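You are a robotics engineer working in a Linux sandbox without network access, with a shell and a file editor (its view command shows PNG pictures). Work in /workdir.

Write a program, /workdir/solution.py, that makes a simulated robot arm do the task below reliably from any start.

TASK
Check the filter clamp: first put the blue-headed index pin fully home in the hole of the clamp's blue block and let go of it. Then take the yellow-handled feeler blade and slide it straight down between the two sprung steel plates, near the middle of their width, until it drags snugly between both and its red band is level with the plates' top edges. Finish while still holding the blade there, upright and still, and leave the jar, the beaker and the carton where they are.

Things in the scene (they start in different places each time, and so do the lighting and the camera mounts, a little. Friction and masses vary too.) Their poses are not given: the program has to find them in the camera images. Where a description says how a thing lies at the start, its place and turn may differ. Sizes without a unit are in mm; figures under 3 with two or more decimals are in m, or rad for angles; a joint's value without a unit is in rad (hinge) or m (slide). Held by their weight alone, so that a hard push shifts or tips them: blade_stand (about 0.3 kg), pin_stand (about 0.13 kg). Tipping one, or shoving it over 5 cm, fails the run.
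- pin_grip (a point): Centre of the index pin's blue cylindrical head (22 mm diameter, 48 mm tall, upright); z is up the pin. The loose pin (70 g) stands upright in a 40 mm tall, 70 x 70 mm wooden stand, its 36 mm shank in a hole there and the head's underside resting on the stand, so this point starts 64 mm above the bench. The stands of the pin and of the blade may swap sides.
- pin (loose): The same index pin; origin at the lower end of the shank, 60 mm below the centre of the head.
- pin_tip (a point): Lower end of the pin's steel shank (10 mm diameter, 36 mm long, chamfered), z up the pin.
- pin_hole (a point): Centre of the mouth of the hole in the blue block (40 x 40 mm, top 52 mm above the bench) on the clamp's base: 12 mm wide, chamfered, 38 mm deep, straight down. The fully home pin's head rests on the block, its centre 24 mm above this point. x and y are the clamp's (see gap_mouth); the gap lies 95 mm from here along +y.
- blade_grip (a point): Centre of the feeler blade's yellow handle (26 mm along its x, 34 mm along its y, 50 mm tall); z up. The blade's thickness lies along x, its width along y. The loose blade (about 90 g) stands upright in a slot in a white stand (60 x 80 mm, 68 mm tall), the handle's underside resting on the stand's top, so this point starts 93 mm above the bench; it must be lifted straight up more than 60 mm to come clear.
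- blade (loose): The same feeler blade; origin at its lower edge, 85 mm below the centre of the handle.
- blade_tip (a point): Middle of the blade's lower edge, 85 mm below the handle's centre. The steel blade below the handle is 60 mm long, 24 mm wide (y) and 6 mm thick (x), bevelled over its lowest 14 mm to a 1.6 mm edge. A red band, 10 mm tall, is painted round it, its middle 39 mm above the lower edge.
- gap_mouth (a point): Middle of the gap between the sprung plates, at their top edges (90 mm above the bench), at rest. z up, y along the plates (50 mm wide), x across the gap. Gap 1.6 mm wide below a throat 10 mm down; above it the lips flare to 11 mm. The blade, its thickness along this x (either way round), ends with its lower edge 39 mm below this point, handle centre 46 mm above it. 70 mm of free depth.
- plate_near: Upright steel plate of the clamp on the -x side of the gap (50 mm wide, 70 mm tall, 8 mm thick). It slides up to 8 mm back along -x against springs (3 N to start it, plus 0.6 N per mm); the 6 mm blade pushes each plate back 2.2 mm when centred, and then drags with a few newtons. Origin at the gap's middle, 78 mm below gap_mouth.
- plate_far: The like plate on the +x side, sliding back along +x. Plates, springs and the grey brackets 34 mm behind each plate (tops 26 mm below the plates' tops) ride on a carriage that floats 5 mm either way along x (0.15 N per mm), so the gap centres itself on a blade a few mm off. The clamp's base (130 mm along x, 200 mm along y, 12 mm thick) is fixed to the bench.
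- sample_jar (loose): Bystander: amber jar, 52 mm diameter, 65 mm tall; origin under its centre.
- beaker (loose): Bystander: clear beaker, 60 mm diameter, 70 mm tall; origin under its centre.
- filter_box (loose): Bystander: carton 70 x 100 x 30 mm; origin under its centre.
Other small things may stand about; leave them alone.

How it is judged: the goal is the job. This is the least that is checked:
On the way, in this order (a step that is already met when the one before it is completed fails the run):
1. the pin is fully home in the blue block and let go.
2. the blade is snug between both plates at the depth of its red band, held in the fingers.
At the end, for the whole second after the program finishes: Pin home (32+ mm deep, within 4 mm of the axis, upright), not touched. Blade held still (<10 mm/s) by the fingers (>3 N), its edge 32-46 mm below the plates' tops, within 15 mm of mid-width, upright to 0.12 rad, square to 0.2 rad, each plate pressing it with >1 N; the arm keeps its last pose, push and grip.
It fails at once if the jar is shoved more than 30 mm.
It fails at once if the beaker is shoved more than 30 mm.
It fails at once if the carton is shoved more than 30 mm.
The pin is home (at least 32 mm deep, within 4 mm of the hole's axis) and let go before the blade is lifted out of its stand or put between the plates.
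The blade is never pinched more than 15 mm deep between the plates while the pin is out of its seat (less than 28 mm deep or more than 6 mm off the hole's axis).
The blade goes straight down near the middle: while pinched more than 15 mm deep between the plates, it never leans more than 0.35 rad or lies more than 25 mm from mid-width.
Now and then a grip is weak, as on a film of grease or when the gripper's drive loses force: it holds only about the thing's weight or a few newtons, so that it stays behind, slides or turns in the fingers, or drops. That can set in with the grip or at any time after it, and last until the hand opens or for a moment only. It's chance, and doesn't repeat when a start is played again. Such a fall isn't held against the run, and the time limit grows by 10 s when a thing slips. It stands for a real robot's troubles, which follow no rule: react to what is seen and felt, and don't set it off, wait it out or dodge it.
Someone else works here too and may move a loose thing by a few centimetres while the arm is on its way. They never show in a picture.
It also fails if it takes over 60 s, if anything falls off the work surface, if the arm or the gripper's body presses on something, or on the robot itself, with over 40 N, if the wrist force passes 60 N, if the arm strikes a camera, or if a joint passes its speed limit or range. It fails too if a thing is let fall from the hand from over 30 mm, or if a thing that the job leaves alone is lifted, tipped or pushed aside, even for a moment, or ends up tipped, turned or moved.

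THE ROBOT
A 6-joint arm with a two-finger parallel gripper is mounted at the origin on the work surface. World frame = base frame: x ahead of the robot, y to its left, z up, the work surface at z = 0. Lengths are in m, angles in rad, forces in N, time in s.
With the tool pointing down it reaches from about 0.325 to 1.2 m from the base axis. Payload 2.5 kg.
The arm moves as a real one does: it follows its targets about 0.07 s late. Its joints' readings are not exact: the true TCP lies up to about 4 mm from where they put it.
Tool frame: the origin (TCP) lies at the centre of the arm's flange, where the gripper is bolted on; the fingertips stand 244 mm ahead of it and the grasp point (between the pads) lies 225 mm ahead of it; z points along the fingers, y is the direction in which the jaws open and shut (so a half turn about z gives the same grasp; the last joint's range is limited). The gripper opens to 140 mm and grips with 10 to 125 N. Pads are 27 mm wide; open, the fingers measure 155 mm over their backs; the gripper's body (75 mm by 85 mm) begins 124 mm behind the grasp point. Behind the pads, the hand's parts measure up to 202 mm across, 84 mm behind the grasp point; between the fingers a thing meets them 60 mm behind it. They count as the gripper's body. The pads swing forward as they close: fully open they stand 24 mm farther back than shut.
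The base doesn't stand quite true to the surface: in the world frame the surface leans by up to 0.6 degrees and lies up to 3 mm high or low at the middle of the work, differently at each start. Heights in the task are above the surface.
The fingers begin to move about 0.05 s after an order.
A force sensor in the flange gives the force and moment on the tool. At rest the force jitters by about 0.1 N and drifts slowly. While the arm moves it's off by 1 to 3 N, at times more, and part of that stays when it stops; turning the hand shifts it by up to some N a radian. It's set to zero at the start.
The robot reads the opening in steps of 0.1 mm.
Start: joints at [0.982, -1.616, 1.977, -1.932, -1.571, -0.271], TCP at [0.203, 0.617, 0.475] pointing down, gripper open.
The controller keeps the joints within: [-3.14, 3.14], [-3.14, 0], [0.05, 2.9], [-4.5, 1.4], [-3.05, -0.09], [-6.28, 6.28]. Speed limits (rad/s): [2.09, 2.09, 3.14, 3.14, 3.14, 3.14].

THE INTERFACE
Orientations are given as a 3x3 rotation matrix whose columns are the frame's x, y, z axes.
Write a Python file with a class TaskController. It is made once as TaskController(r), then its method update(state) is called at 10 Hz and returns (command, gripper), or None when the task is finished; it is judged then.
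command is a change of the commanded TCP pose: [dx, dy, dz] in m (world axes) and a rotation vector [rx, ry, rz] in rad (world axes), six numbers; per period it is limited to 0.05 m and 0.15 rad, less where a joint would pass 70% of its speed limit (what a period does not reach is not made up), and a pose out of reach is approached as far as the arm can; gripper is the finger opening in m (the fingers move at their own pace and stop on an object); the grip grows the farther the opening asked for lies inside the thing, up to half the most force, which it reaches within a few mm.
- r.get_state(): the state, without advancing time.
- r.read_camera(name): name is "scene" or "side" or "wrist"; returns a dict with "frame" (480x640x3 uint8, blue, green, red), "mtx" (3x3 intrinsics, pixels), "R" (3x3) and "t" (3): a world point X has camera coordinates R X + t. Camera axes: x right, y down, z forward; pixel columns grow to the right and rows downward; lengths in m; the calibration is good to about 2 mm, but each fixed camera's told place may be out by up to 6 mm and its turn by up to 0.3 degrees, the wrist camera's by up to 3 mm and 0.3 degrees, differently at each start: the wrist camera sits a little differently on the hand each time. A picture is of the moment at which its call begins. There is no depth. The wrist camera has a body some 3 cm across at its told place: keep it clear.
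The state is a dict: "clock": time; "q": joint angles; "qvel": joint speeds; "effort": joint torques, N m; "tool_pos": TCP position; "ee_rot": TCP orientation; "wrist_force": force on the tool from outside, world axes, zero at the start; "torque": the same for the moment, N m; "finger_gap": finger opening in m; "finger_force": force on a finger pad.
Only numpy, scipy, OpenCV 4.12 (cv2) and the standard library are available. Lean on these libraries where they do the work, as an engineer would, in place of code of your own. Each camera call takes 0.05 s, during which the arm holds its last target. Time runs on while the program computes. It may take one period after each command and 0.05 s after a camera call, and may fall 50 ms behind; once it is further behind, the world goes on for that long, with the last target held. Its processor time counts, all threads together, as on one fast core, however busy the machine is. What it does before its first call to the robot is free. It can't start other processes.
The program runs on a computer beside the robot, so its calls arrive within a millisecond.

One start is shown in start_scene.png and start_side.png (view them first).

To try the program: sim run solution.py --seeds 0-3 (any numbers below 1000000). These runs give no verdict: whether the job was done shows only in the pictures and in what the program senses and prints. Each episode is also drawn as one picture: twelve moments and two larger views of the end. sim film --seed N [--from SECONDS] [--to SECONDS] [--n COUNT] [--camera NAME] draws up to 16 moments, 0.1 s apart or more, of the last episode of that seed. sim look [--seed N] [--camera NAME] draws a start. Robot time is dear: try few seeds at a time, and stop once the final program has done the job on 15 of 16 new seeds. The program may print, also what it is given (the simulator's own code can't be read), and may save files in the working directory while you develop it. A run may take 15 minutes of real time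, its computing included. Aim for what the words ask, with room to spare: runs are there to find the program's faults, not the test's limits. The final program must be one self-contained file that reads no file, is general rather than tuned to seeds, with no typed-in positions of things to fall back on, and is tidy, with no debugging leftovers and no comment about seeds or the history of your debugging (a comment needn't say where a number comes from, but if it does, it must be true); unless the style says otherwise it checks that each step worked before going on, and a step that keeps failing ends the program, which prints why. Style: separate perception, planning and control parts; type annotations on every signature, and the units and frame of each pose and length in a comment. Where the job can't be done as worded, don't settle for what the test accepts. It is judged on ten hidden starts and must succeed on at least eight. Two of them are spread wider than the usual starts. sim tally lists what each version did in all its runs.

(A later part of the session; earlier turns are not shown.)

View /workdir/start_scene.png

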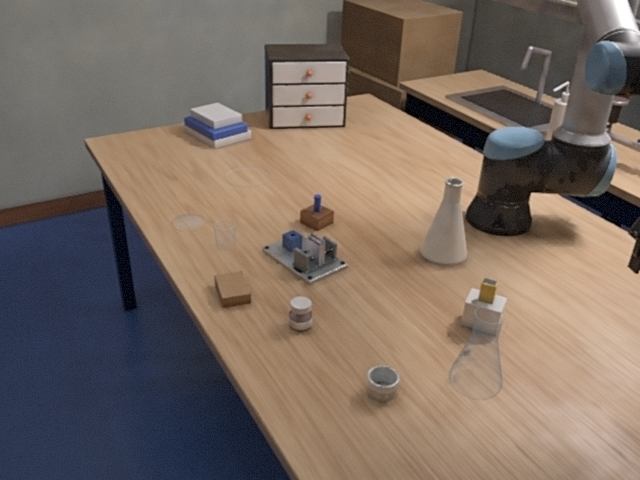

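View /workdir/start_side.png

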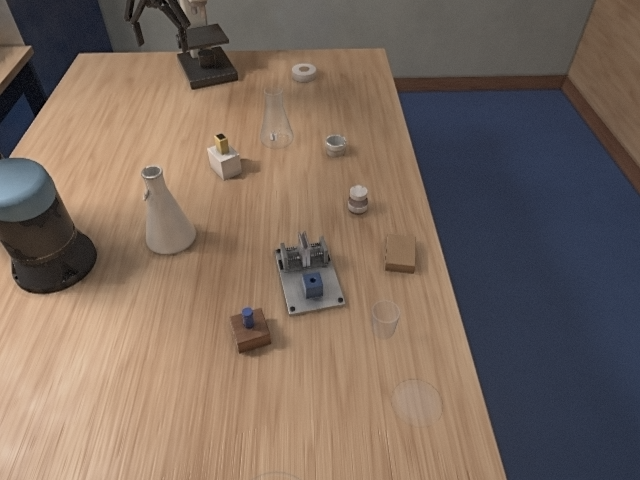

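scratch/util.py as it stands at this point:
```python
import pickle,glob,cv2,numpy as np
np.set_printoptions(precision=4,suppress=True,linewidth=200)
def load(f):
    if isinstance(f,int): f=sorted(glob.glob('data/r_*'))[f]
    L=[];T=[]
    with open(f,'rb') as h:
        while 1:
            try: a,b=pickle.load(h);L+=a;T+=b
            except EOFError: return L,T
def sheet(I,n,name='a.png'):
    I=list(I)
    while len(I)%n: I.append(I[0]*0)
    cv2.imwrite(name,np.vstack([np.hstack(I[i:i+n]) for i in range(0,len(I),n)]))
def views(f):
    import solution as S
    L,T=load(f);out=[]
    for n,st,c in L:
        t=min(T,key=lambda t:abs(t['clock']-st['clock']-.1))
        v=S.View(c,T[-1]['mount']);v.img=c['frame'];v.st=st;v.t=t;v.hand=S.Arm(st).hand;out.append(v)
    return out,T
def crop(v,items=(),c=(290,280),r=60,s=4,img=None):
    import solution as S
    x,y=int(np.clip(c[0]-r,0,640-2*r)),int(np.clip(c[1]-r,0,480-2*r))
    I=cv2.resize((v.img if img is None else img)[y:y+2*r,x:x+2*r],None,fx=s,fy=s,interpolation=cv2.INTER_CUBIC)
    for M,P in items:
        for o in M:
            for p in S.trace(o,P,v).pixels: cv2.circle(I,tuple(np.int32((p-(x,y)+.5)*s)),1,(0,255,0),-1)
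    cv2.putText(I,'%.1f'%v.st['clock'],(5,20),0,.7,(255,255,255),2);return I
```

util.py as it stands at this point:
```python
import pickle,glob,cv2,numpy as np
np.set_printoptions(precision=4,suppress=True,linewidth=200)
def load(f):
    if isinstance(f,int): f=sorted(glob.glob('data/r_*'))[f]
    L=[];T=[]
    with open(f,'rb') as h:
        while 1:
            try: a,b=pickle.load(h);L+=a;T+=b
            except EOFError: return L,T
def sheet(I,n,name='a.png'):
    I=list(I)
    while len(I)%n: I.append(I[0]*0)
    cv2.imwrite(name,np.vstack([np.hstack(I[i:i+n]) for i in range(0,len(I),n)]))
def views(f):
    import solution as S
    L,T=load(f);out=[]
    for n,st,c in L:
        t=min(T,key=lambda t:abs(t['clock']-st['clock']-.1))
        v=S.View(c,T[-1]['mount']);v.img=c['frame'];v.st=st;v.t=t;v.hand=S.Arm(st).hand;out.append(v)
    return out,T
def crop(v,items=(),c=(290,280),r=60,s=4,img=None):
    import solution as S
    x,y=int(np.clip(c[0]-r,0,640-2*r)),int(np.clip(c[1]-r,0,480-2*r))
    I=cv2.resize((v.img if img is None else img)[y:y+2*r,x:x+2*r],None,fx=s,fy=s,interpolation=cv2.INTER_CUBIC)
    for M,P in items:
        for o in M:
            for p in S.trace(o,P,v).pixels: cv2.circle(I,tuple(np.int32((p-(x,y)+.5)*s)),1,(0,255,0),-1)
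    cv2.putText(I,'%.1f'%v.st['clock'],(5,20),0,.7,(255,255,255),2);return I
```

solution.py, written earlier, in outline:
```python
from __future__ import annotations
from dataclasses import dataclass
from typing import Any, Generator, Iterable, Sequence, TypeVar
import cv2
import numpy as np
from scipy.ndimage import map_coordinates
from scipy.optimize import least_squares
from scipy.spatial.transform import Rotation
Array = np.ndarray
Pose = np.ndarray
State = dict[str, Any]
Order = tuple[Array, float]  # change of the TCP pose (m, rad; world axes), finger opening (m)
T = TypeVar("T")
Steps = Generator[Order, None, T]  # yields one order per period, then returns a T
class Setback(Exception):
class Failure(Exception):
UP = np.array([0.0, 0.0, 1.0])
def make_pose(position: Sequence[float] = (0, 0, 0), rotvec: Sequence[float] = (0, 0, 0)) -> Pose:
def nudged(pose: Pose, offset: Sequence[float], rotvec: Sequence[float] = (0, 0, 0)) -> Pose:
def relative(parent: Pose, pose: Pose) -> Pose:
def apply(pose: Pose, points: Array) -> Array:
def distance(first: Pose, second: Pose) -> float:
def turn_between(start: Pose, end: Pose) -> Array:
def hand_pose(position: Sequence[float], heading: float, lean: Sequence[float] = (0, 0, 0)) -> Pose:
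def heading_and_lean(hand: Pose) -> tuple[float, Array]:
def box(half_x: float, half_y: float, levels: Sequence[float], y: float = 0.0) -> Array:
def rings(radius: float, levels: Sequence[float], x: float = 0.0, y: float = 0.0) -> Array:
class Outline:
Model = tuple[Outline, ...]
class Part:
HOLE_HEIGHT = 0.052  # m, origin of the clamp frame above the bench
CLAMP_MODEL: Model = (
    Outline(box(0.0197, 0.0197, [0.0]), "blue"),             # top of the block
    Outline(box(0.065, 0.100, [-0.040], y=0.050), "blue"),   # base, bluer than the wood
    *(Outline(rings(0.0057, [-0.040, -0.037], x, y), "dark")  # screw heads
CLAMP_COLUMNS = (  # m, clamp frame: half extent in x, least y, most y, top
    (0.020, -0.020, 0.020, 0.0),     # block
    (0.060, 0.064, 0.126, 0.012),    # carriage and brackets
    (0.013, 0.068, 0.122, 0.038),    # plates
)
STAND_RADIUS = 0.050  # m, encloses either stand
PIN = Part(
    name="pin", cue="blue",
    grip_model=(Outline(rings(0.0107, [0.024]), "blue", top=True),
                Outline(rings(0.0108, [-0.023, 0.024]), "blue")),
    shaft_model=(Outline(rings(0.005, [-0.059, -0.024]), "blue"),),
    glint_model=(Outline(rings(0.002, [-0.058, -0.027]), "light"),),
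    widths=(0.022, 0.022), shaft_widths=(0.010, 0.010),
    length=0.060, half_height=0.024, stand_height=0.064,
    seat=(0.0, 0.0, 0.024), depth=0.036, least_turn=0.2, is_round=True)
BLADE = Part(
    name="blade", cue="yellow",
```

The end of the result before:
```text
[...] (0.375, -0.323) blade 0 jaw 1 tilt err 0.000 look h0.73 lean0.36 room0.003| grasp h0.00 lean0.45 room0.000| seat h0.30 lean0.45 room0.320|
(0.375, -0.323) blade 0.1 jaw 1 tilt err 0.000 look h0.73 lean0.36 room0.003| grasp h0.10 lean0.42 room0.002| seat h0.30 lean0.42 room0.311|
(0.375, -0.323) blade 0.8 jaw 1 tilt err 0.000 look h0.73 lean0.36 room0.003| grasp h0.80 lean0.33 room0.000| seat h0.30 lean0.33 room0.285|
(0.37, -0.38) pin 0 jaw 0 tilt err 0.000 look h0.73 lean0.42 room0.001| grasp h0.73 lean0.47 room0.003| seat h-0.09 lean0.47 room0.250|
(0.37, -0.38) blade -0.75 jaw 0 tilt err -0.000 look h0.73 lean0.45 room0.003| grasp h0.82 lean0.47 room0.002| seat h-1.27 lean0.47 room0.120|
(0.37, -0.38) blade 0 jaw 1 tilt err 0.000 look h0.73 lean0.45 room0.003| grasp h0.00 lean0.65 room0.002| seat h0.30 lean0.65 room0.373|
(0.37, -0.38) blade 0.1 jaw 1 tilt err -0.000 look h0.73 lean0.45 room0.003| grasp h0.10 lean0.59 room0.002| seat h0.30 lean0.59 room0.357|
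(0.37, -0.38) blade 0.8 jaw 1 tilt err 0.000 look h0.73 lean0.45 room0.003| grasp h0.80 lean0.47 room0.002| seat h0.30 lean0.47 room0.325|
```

```bash
cd /workdir; cat solution.py rec.py > dev.py; sim run dev.py --seeds 303,313,9,301 | grep -v "drawn\|printed:"; sim tally | tail -1
```

```text
seed 303: ran (35.58 s, 1.23 s of it while the program computed)
  peaks (forces smoothed over 0.04 s; joint_speed as a share of its limit): {'wrist_N': 17.24, 'joint_speed': 0.5}
    data/r_1799220096162118024.pkl
    21.4 s, pin: let go, and seen [ 0.8  0.6 -2.6] mm from home.
    32.0 s, blade: it cannot be made out between the fingers.
    32.6 s, blade: it cannot be made out between the fingers.
    33.1 s, blade: it cannot be made out between the fingers.
    33.6 s, blade: it cannot be made out between the fingers.
    34.1 s, blade: it cannot be made out between the fingers.
    Stopped: the blade was not in place after 5 attempts.
      [least q1] -0.84 {'pin': (array([0.556, 0.336, 0.059]), np.float64(0.27)), 'blade': (array([ 0.366, -0.381,  0.09 ]), np.float64(-1.14))}
seed 313: ran (38.09 s, 1.39 s of it while the program computed)
  peaks (forces smoothed over 0.04 s; joint_speed as a share of its limit): {'wrist_N': 22.18, 'joint_speed': 0.53}
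    data/r_1799220095896197568.pkl
    10.3 s, pin: the grip is weak; taking it again.
    21.7 s, pin: let go, and seen [ 0.8 -0.4 -0.6] mm from home.
    34.9 s, blade: seen [-0. -0. 14.] mm from its place, leaning 0.00 rad, after dragging with 3.1 N.
    36.7 s, blade: seen [-0.  0.  0.] mm from its place, leaning 0.00 rad, after dragging with 3.1 N.
    Done: the pin is home and the blade is held between the plates.
      [least q1] -0.84 {'pin': (array([0.568, 0.17 , 0.059]), np.float64(-0.01)), 'blade': (array([ 0.392, -0.287,  0.088]), np.float64(-1.0))}
      [weak] 9.9 11.0 10 22.7
seed 9: ran (40.25 s, 1.55 s of it while the program computed)
  peaks (forces smoothed over 0.04 s; joint_speed as a share of its limit): {'wrist_N': 11.72, 'joint_speed': 0.6}
    data/r_1799220096175460554.pkl
      [held 12.0] [2.  0.3 5.1] -> [ 7.1  0.3 19.6] pitch -0.333 sup 0.62 F 5
    12.0 s, pin: the grip is weak; taking it again.
    26.0 s, pin: let go, and seen [ 0.3  0.7 -1.5] mm from home.
    37.0 s, blade: seen [ 0.1 -0.  14. ] mm from its place, leaning 0.00 rad, after dragging with 3.5 N.
    38.8 s, blade: seen [ 0.1 -0.   0.1] mm from its place, leaning 0.00 rad, after dragging with 3.5 N.
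    Done: the pin is home and the blade is held between the plates.
      [least q1] -0.84 {'pin': (array([ 0.374, -0.323,  0.063]), np.float64(-1.07)), 'blade': (array([0.456, 0.308, 0.091]), np.float64(0.27))}
      [weak] 11.6 12.5 9 3.8
seed 301: ran (38.95 s, 1.35 s of it while the program computed)
  peaks (forces smoothed over 0.04 s; joint_speed as a share of its limit): {'wrist_N': 16.84, 'joint_speed': 0.59}
    data/r_1799220096210622946.pkl
    19.6 s, pin: let go, and seen [1.3 0.4 0. ] mm from home.
      [held 24.9] [1.3 0.  5.2] -> [1.9 0.  7.9] pitch -0.228 sup 0.72 F 67
    24.9 s, blade: the grip is weak; taking it again.
    35.7 s, blade: seen [-0.  0. 14.] mm from its place, leaning 0.00 rad, after dragging with 2.2 N.
    37.5 s, blade: seen [-0.  0. -0.] mm from its place, leaning 0.00 rad, after dragging with 2.2 N.
    Done: the pin is home and the blade is held between the plates.
      [least q1] -0.84 {'pin': (array([0.517, 0.201, 0.059]), np.float64(0.05)), 'blade': (array([ 0.407, -0.285,  0.089]), np.float64(-0.97))}
      [weak] 24.6 24.6 1 19.8
4 run
The program as it stands hasn't run.
```

```bash
cd /workdir; python3 - <<'E'
from util import *
from solution import *
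I=[]
for f,part,t0 in(('data/r_1799220096162118024.pkl',BLADE,22),('data/r_1799220096210622946.pkl',BLADE,20),('data/r_1799220096175460554.pkl',PIN,7)):
    V,T=views(f);V=[v for v in V if v.st['clock']>t0][:8];j=[v for v in V if v.t['gripping']][0];P0=j.hand@j.t['held']
    for v in V:
        g=v.t['gripping'];P=v.hand@v.t['held'] if g else P0
        print(round(v.st['clock'],1),round(v.st['finger_gap'],4),round(v.st['finger_force']),[round(support((o,),P,[v]),2) for o in part.grip_model],v.t['held'][:3,2:].T.ravel() if g else '')
        I.append(crop(v,[(part.grip_model,P)]+([(CLAMP_MODEL,v.t['clamp'])] if g else []),c=v.project(P[:3,3]),r=80,s=3))
    if t0==20: print([(round(t['clock'],1),round(t['finger_gap']*1e3,1),round(t['finger_force']),t['wrist_force'].round().tolist()) for t in T if 23.7<t['clock']<25.1])
sheet(I[:12]+I[16:20],4)
E
```

View /workdir/a.png

```text
24.6 0.08 0 [0.86, 0.36] 
25.6 0.08 0 [0.71, 0.61] 
26.4 0.08 0 [0.0, 0.5] 
26.9 0.0242 62 [0.0, 0.44] [-0.5396  0.     -0.8419  0.0035  0.0002  0.0061]
27.4 0.0242 61 [0.0, 0.48] [-0.5396  0.     -0.8419  0.0035  0.0002  0.0061]
28.3 0.0242 61 [0.0, 0.51] [-0.5396  0.     -0.8419  0.0035  0.0002  0.0061]
32.0 0.0242 61 [0.0, 0.19] [-0.5396  0.     -0.8419  0.0035  0.0002  0.0061]
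32.6 0.0242 61 [0.0, 0.19] [-0.5396  0.     -0.8419  0.0035  0.0002  0.0061]
22.1 0.08 0 [1.0, 0.4] 
23.1 0.08 0 [1.0, 0.4] 
23.9 0.08 0 [1.0, 0.47] 
24.4 0.0244 61 [0.95, 0.47] [-0.2279 -0.     -0.9737  0.0013  0.      0.0052]
24.9 0.024 67 [0.41, 0.32] [-0.2279 -0.     -0.9737  0.0013  0.      0.0052]
26.1 0.045 0 [0.89, 0.38] 
26.5 0.0244 61 [0.9, 0.44] [-0.2279 -0.     -0.9737  0.0016 -0.      0.0052]
27.1 0.0244 61 [0.94, 0.54] [-0.2279 -0.     -0.9737  0.0016 -0.      0.0052]
[(23.7, 80.0, 0, [-0.0, -2.0, 0.0]), (23.8, 80.0, 0, [-1.0, -2.0, 1.0]), (23.9, 80.0, 0, [0.0, -2.0, 1.0]), (24.1, 70.1, 0, [0.0, -2.0, 1.0]), (24.2, 45.1, 0, [0.0, -2.0, 1.0]), (24.3, 24.4, 61, [1.0, -3.0, 3.0]), (24.4, 24.4, 61, [-0.0, -2.0, 3.0]), (24.5, 24.4, 61, [-0.0, -2.0, -1.0]), (24.6, 25.5, 20, [-1.0, -1.0, -1.0]), (24.7, 24.0, 67, [-1.0, -1.0, -1.0]), (24.8, 24.0, 67, [-0.0, -1.0, -1.0]), (24.9, 24.0, 67, [-0.0, -1.0, -1.0])]
9.3 0.08 0 [0.89, 0.88] 
9.9 0.08 0 [0.81, 0.84] 
10.9 0.08 0 [0.98, 0.75] 
11.4 0.0183 61 [0.63, 0.46] [-0.3335  0.     -0.9428  0.002   0.0003  0.0051]
12.0 0.0206 5 [0.0, 0.13] [-0.3335  0.     -0.9428  0.002   0.0003  0.0051]
13.3 0.045 0 [0.95, 0.83] 
13.7 0.0184 61 [0.67, 0.46] [-0.3335  0.     -0.9428  0.0022  0.0003  0.005 ]
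14.2 0.0183 61 [0.67, 0.45] [-0.3335  0.     -0.9428  0.0022  0.0003  0.005 ]
```

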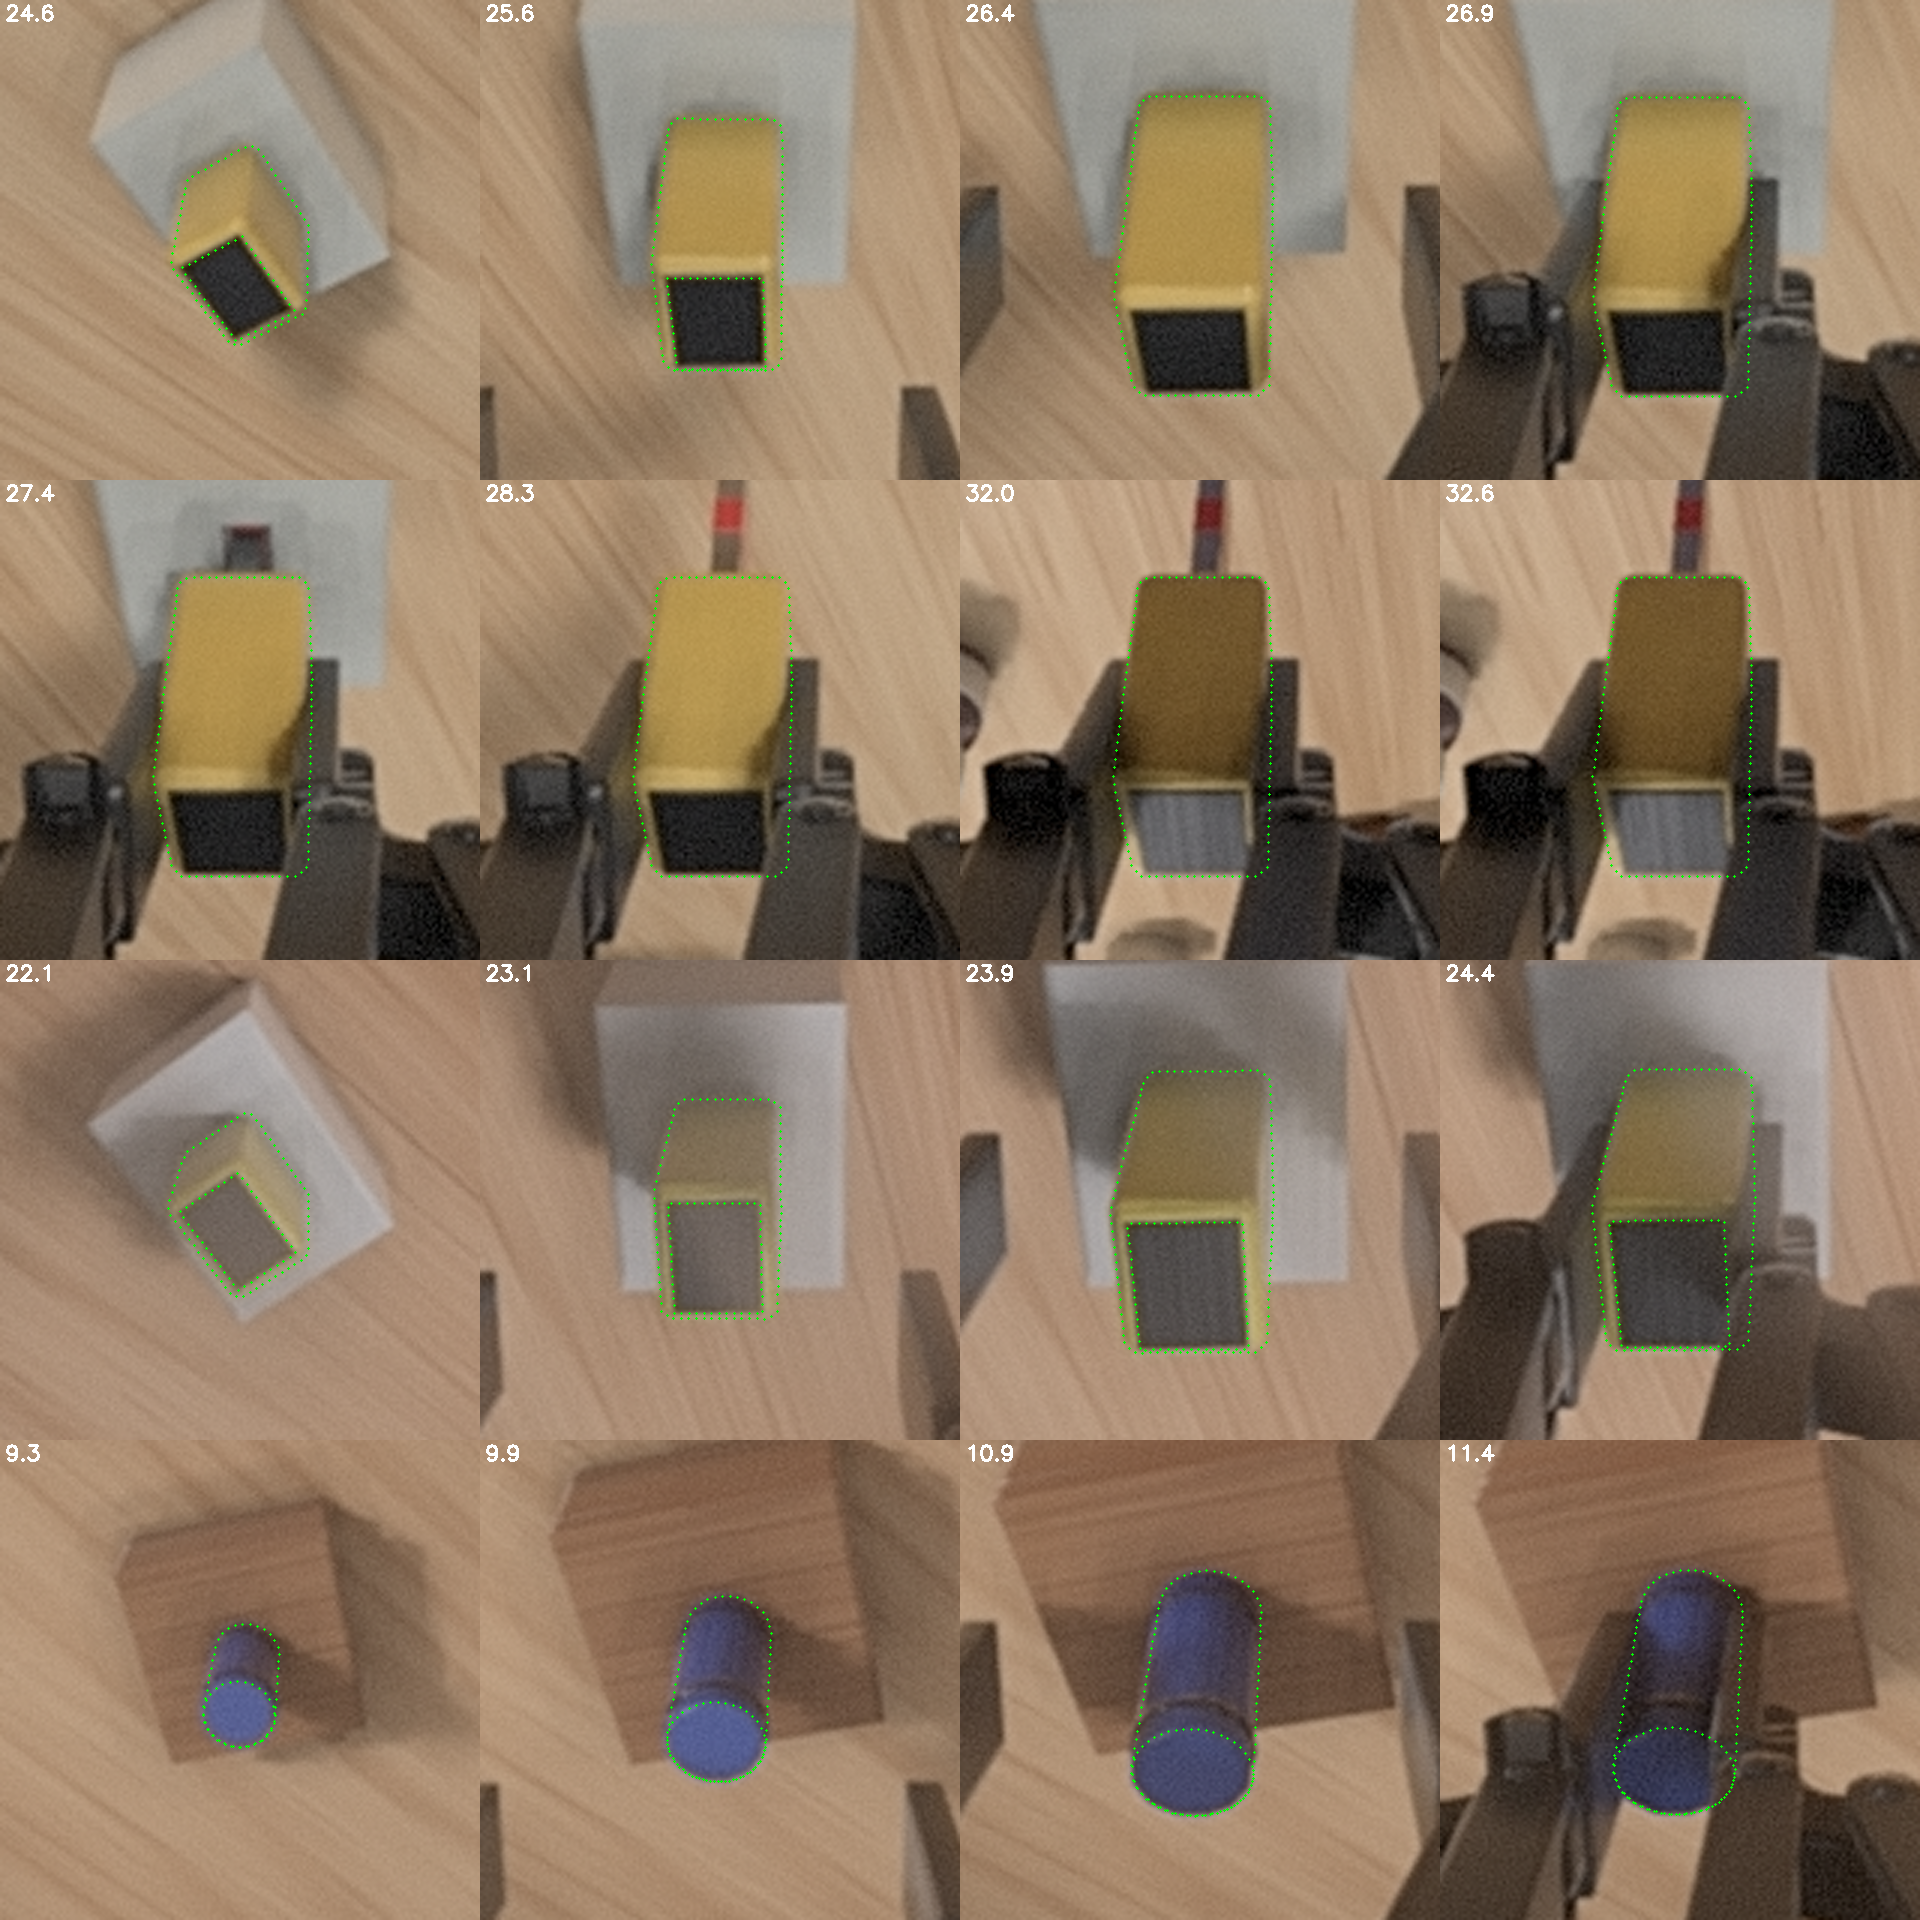

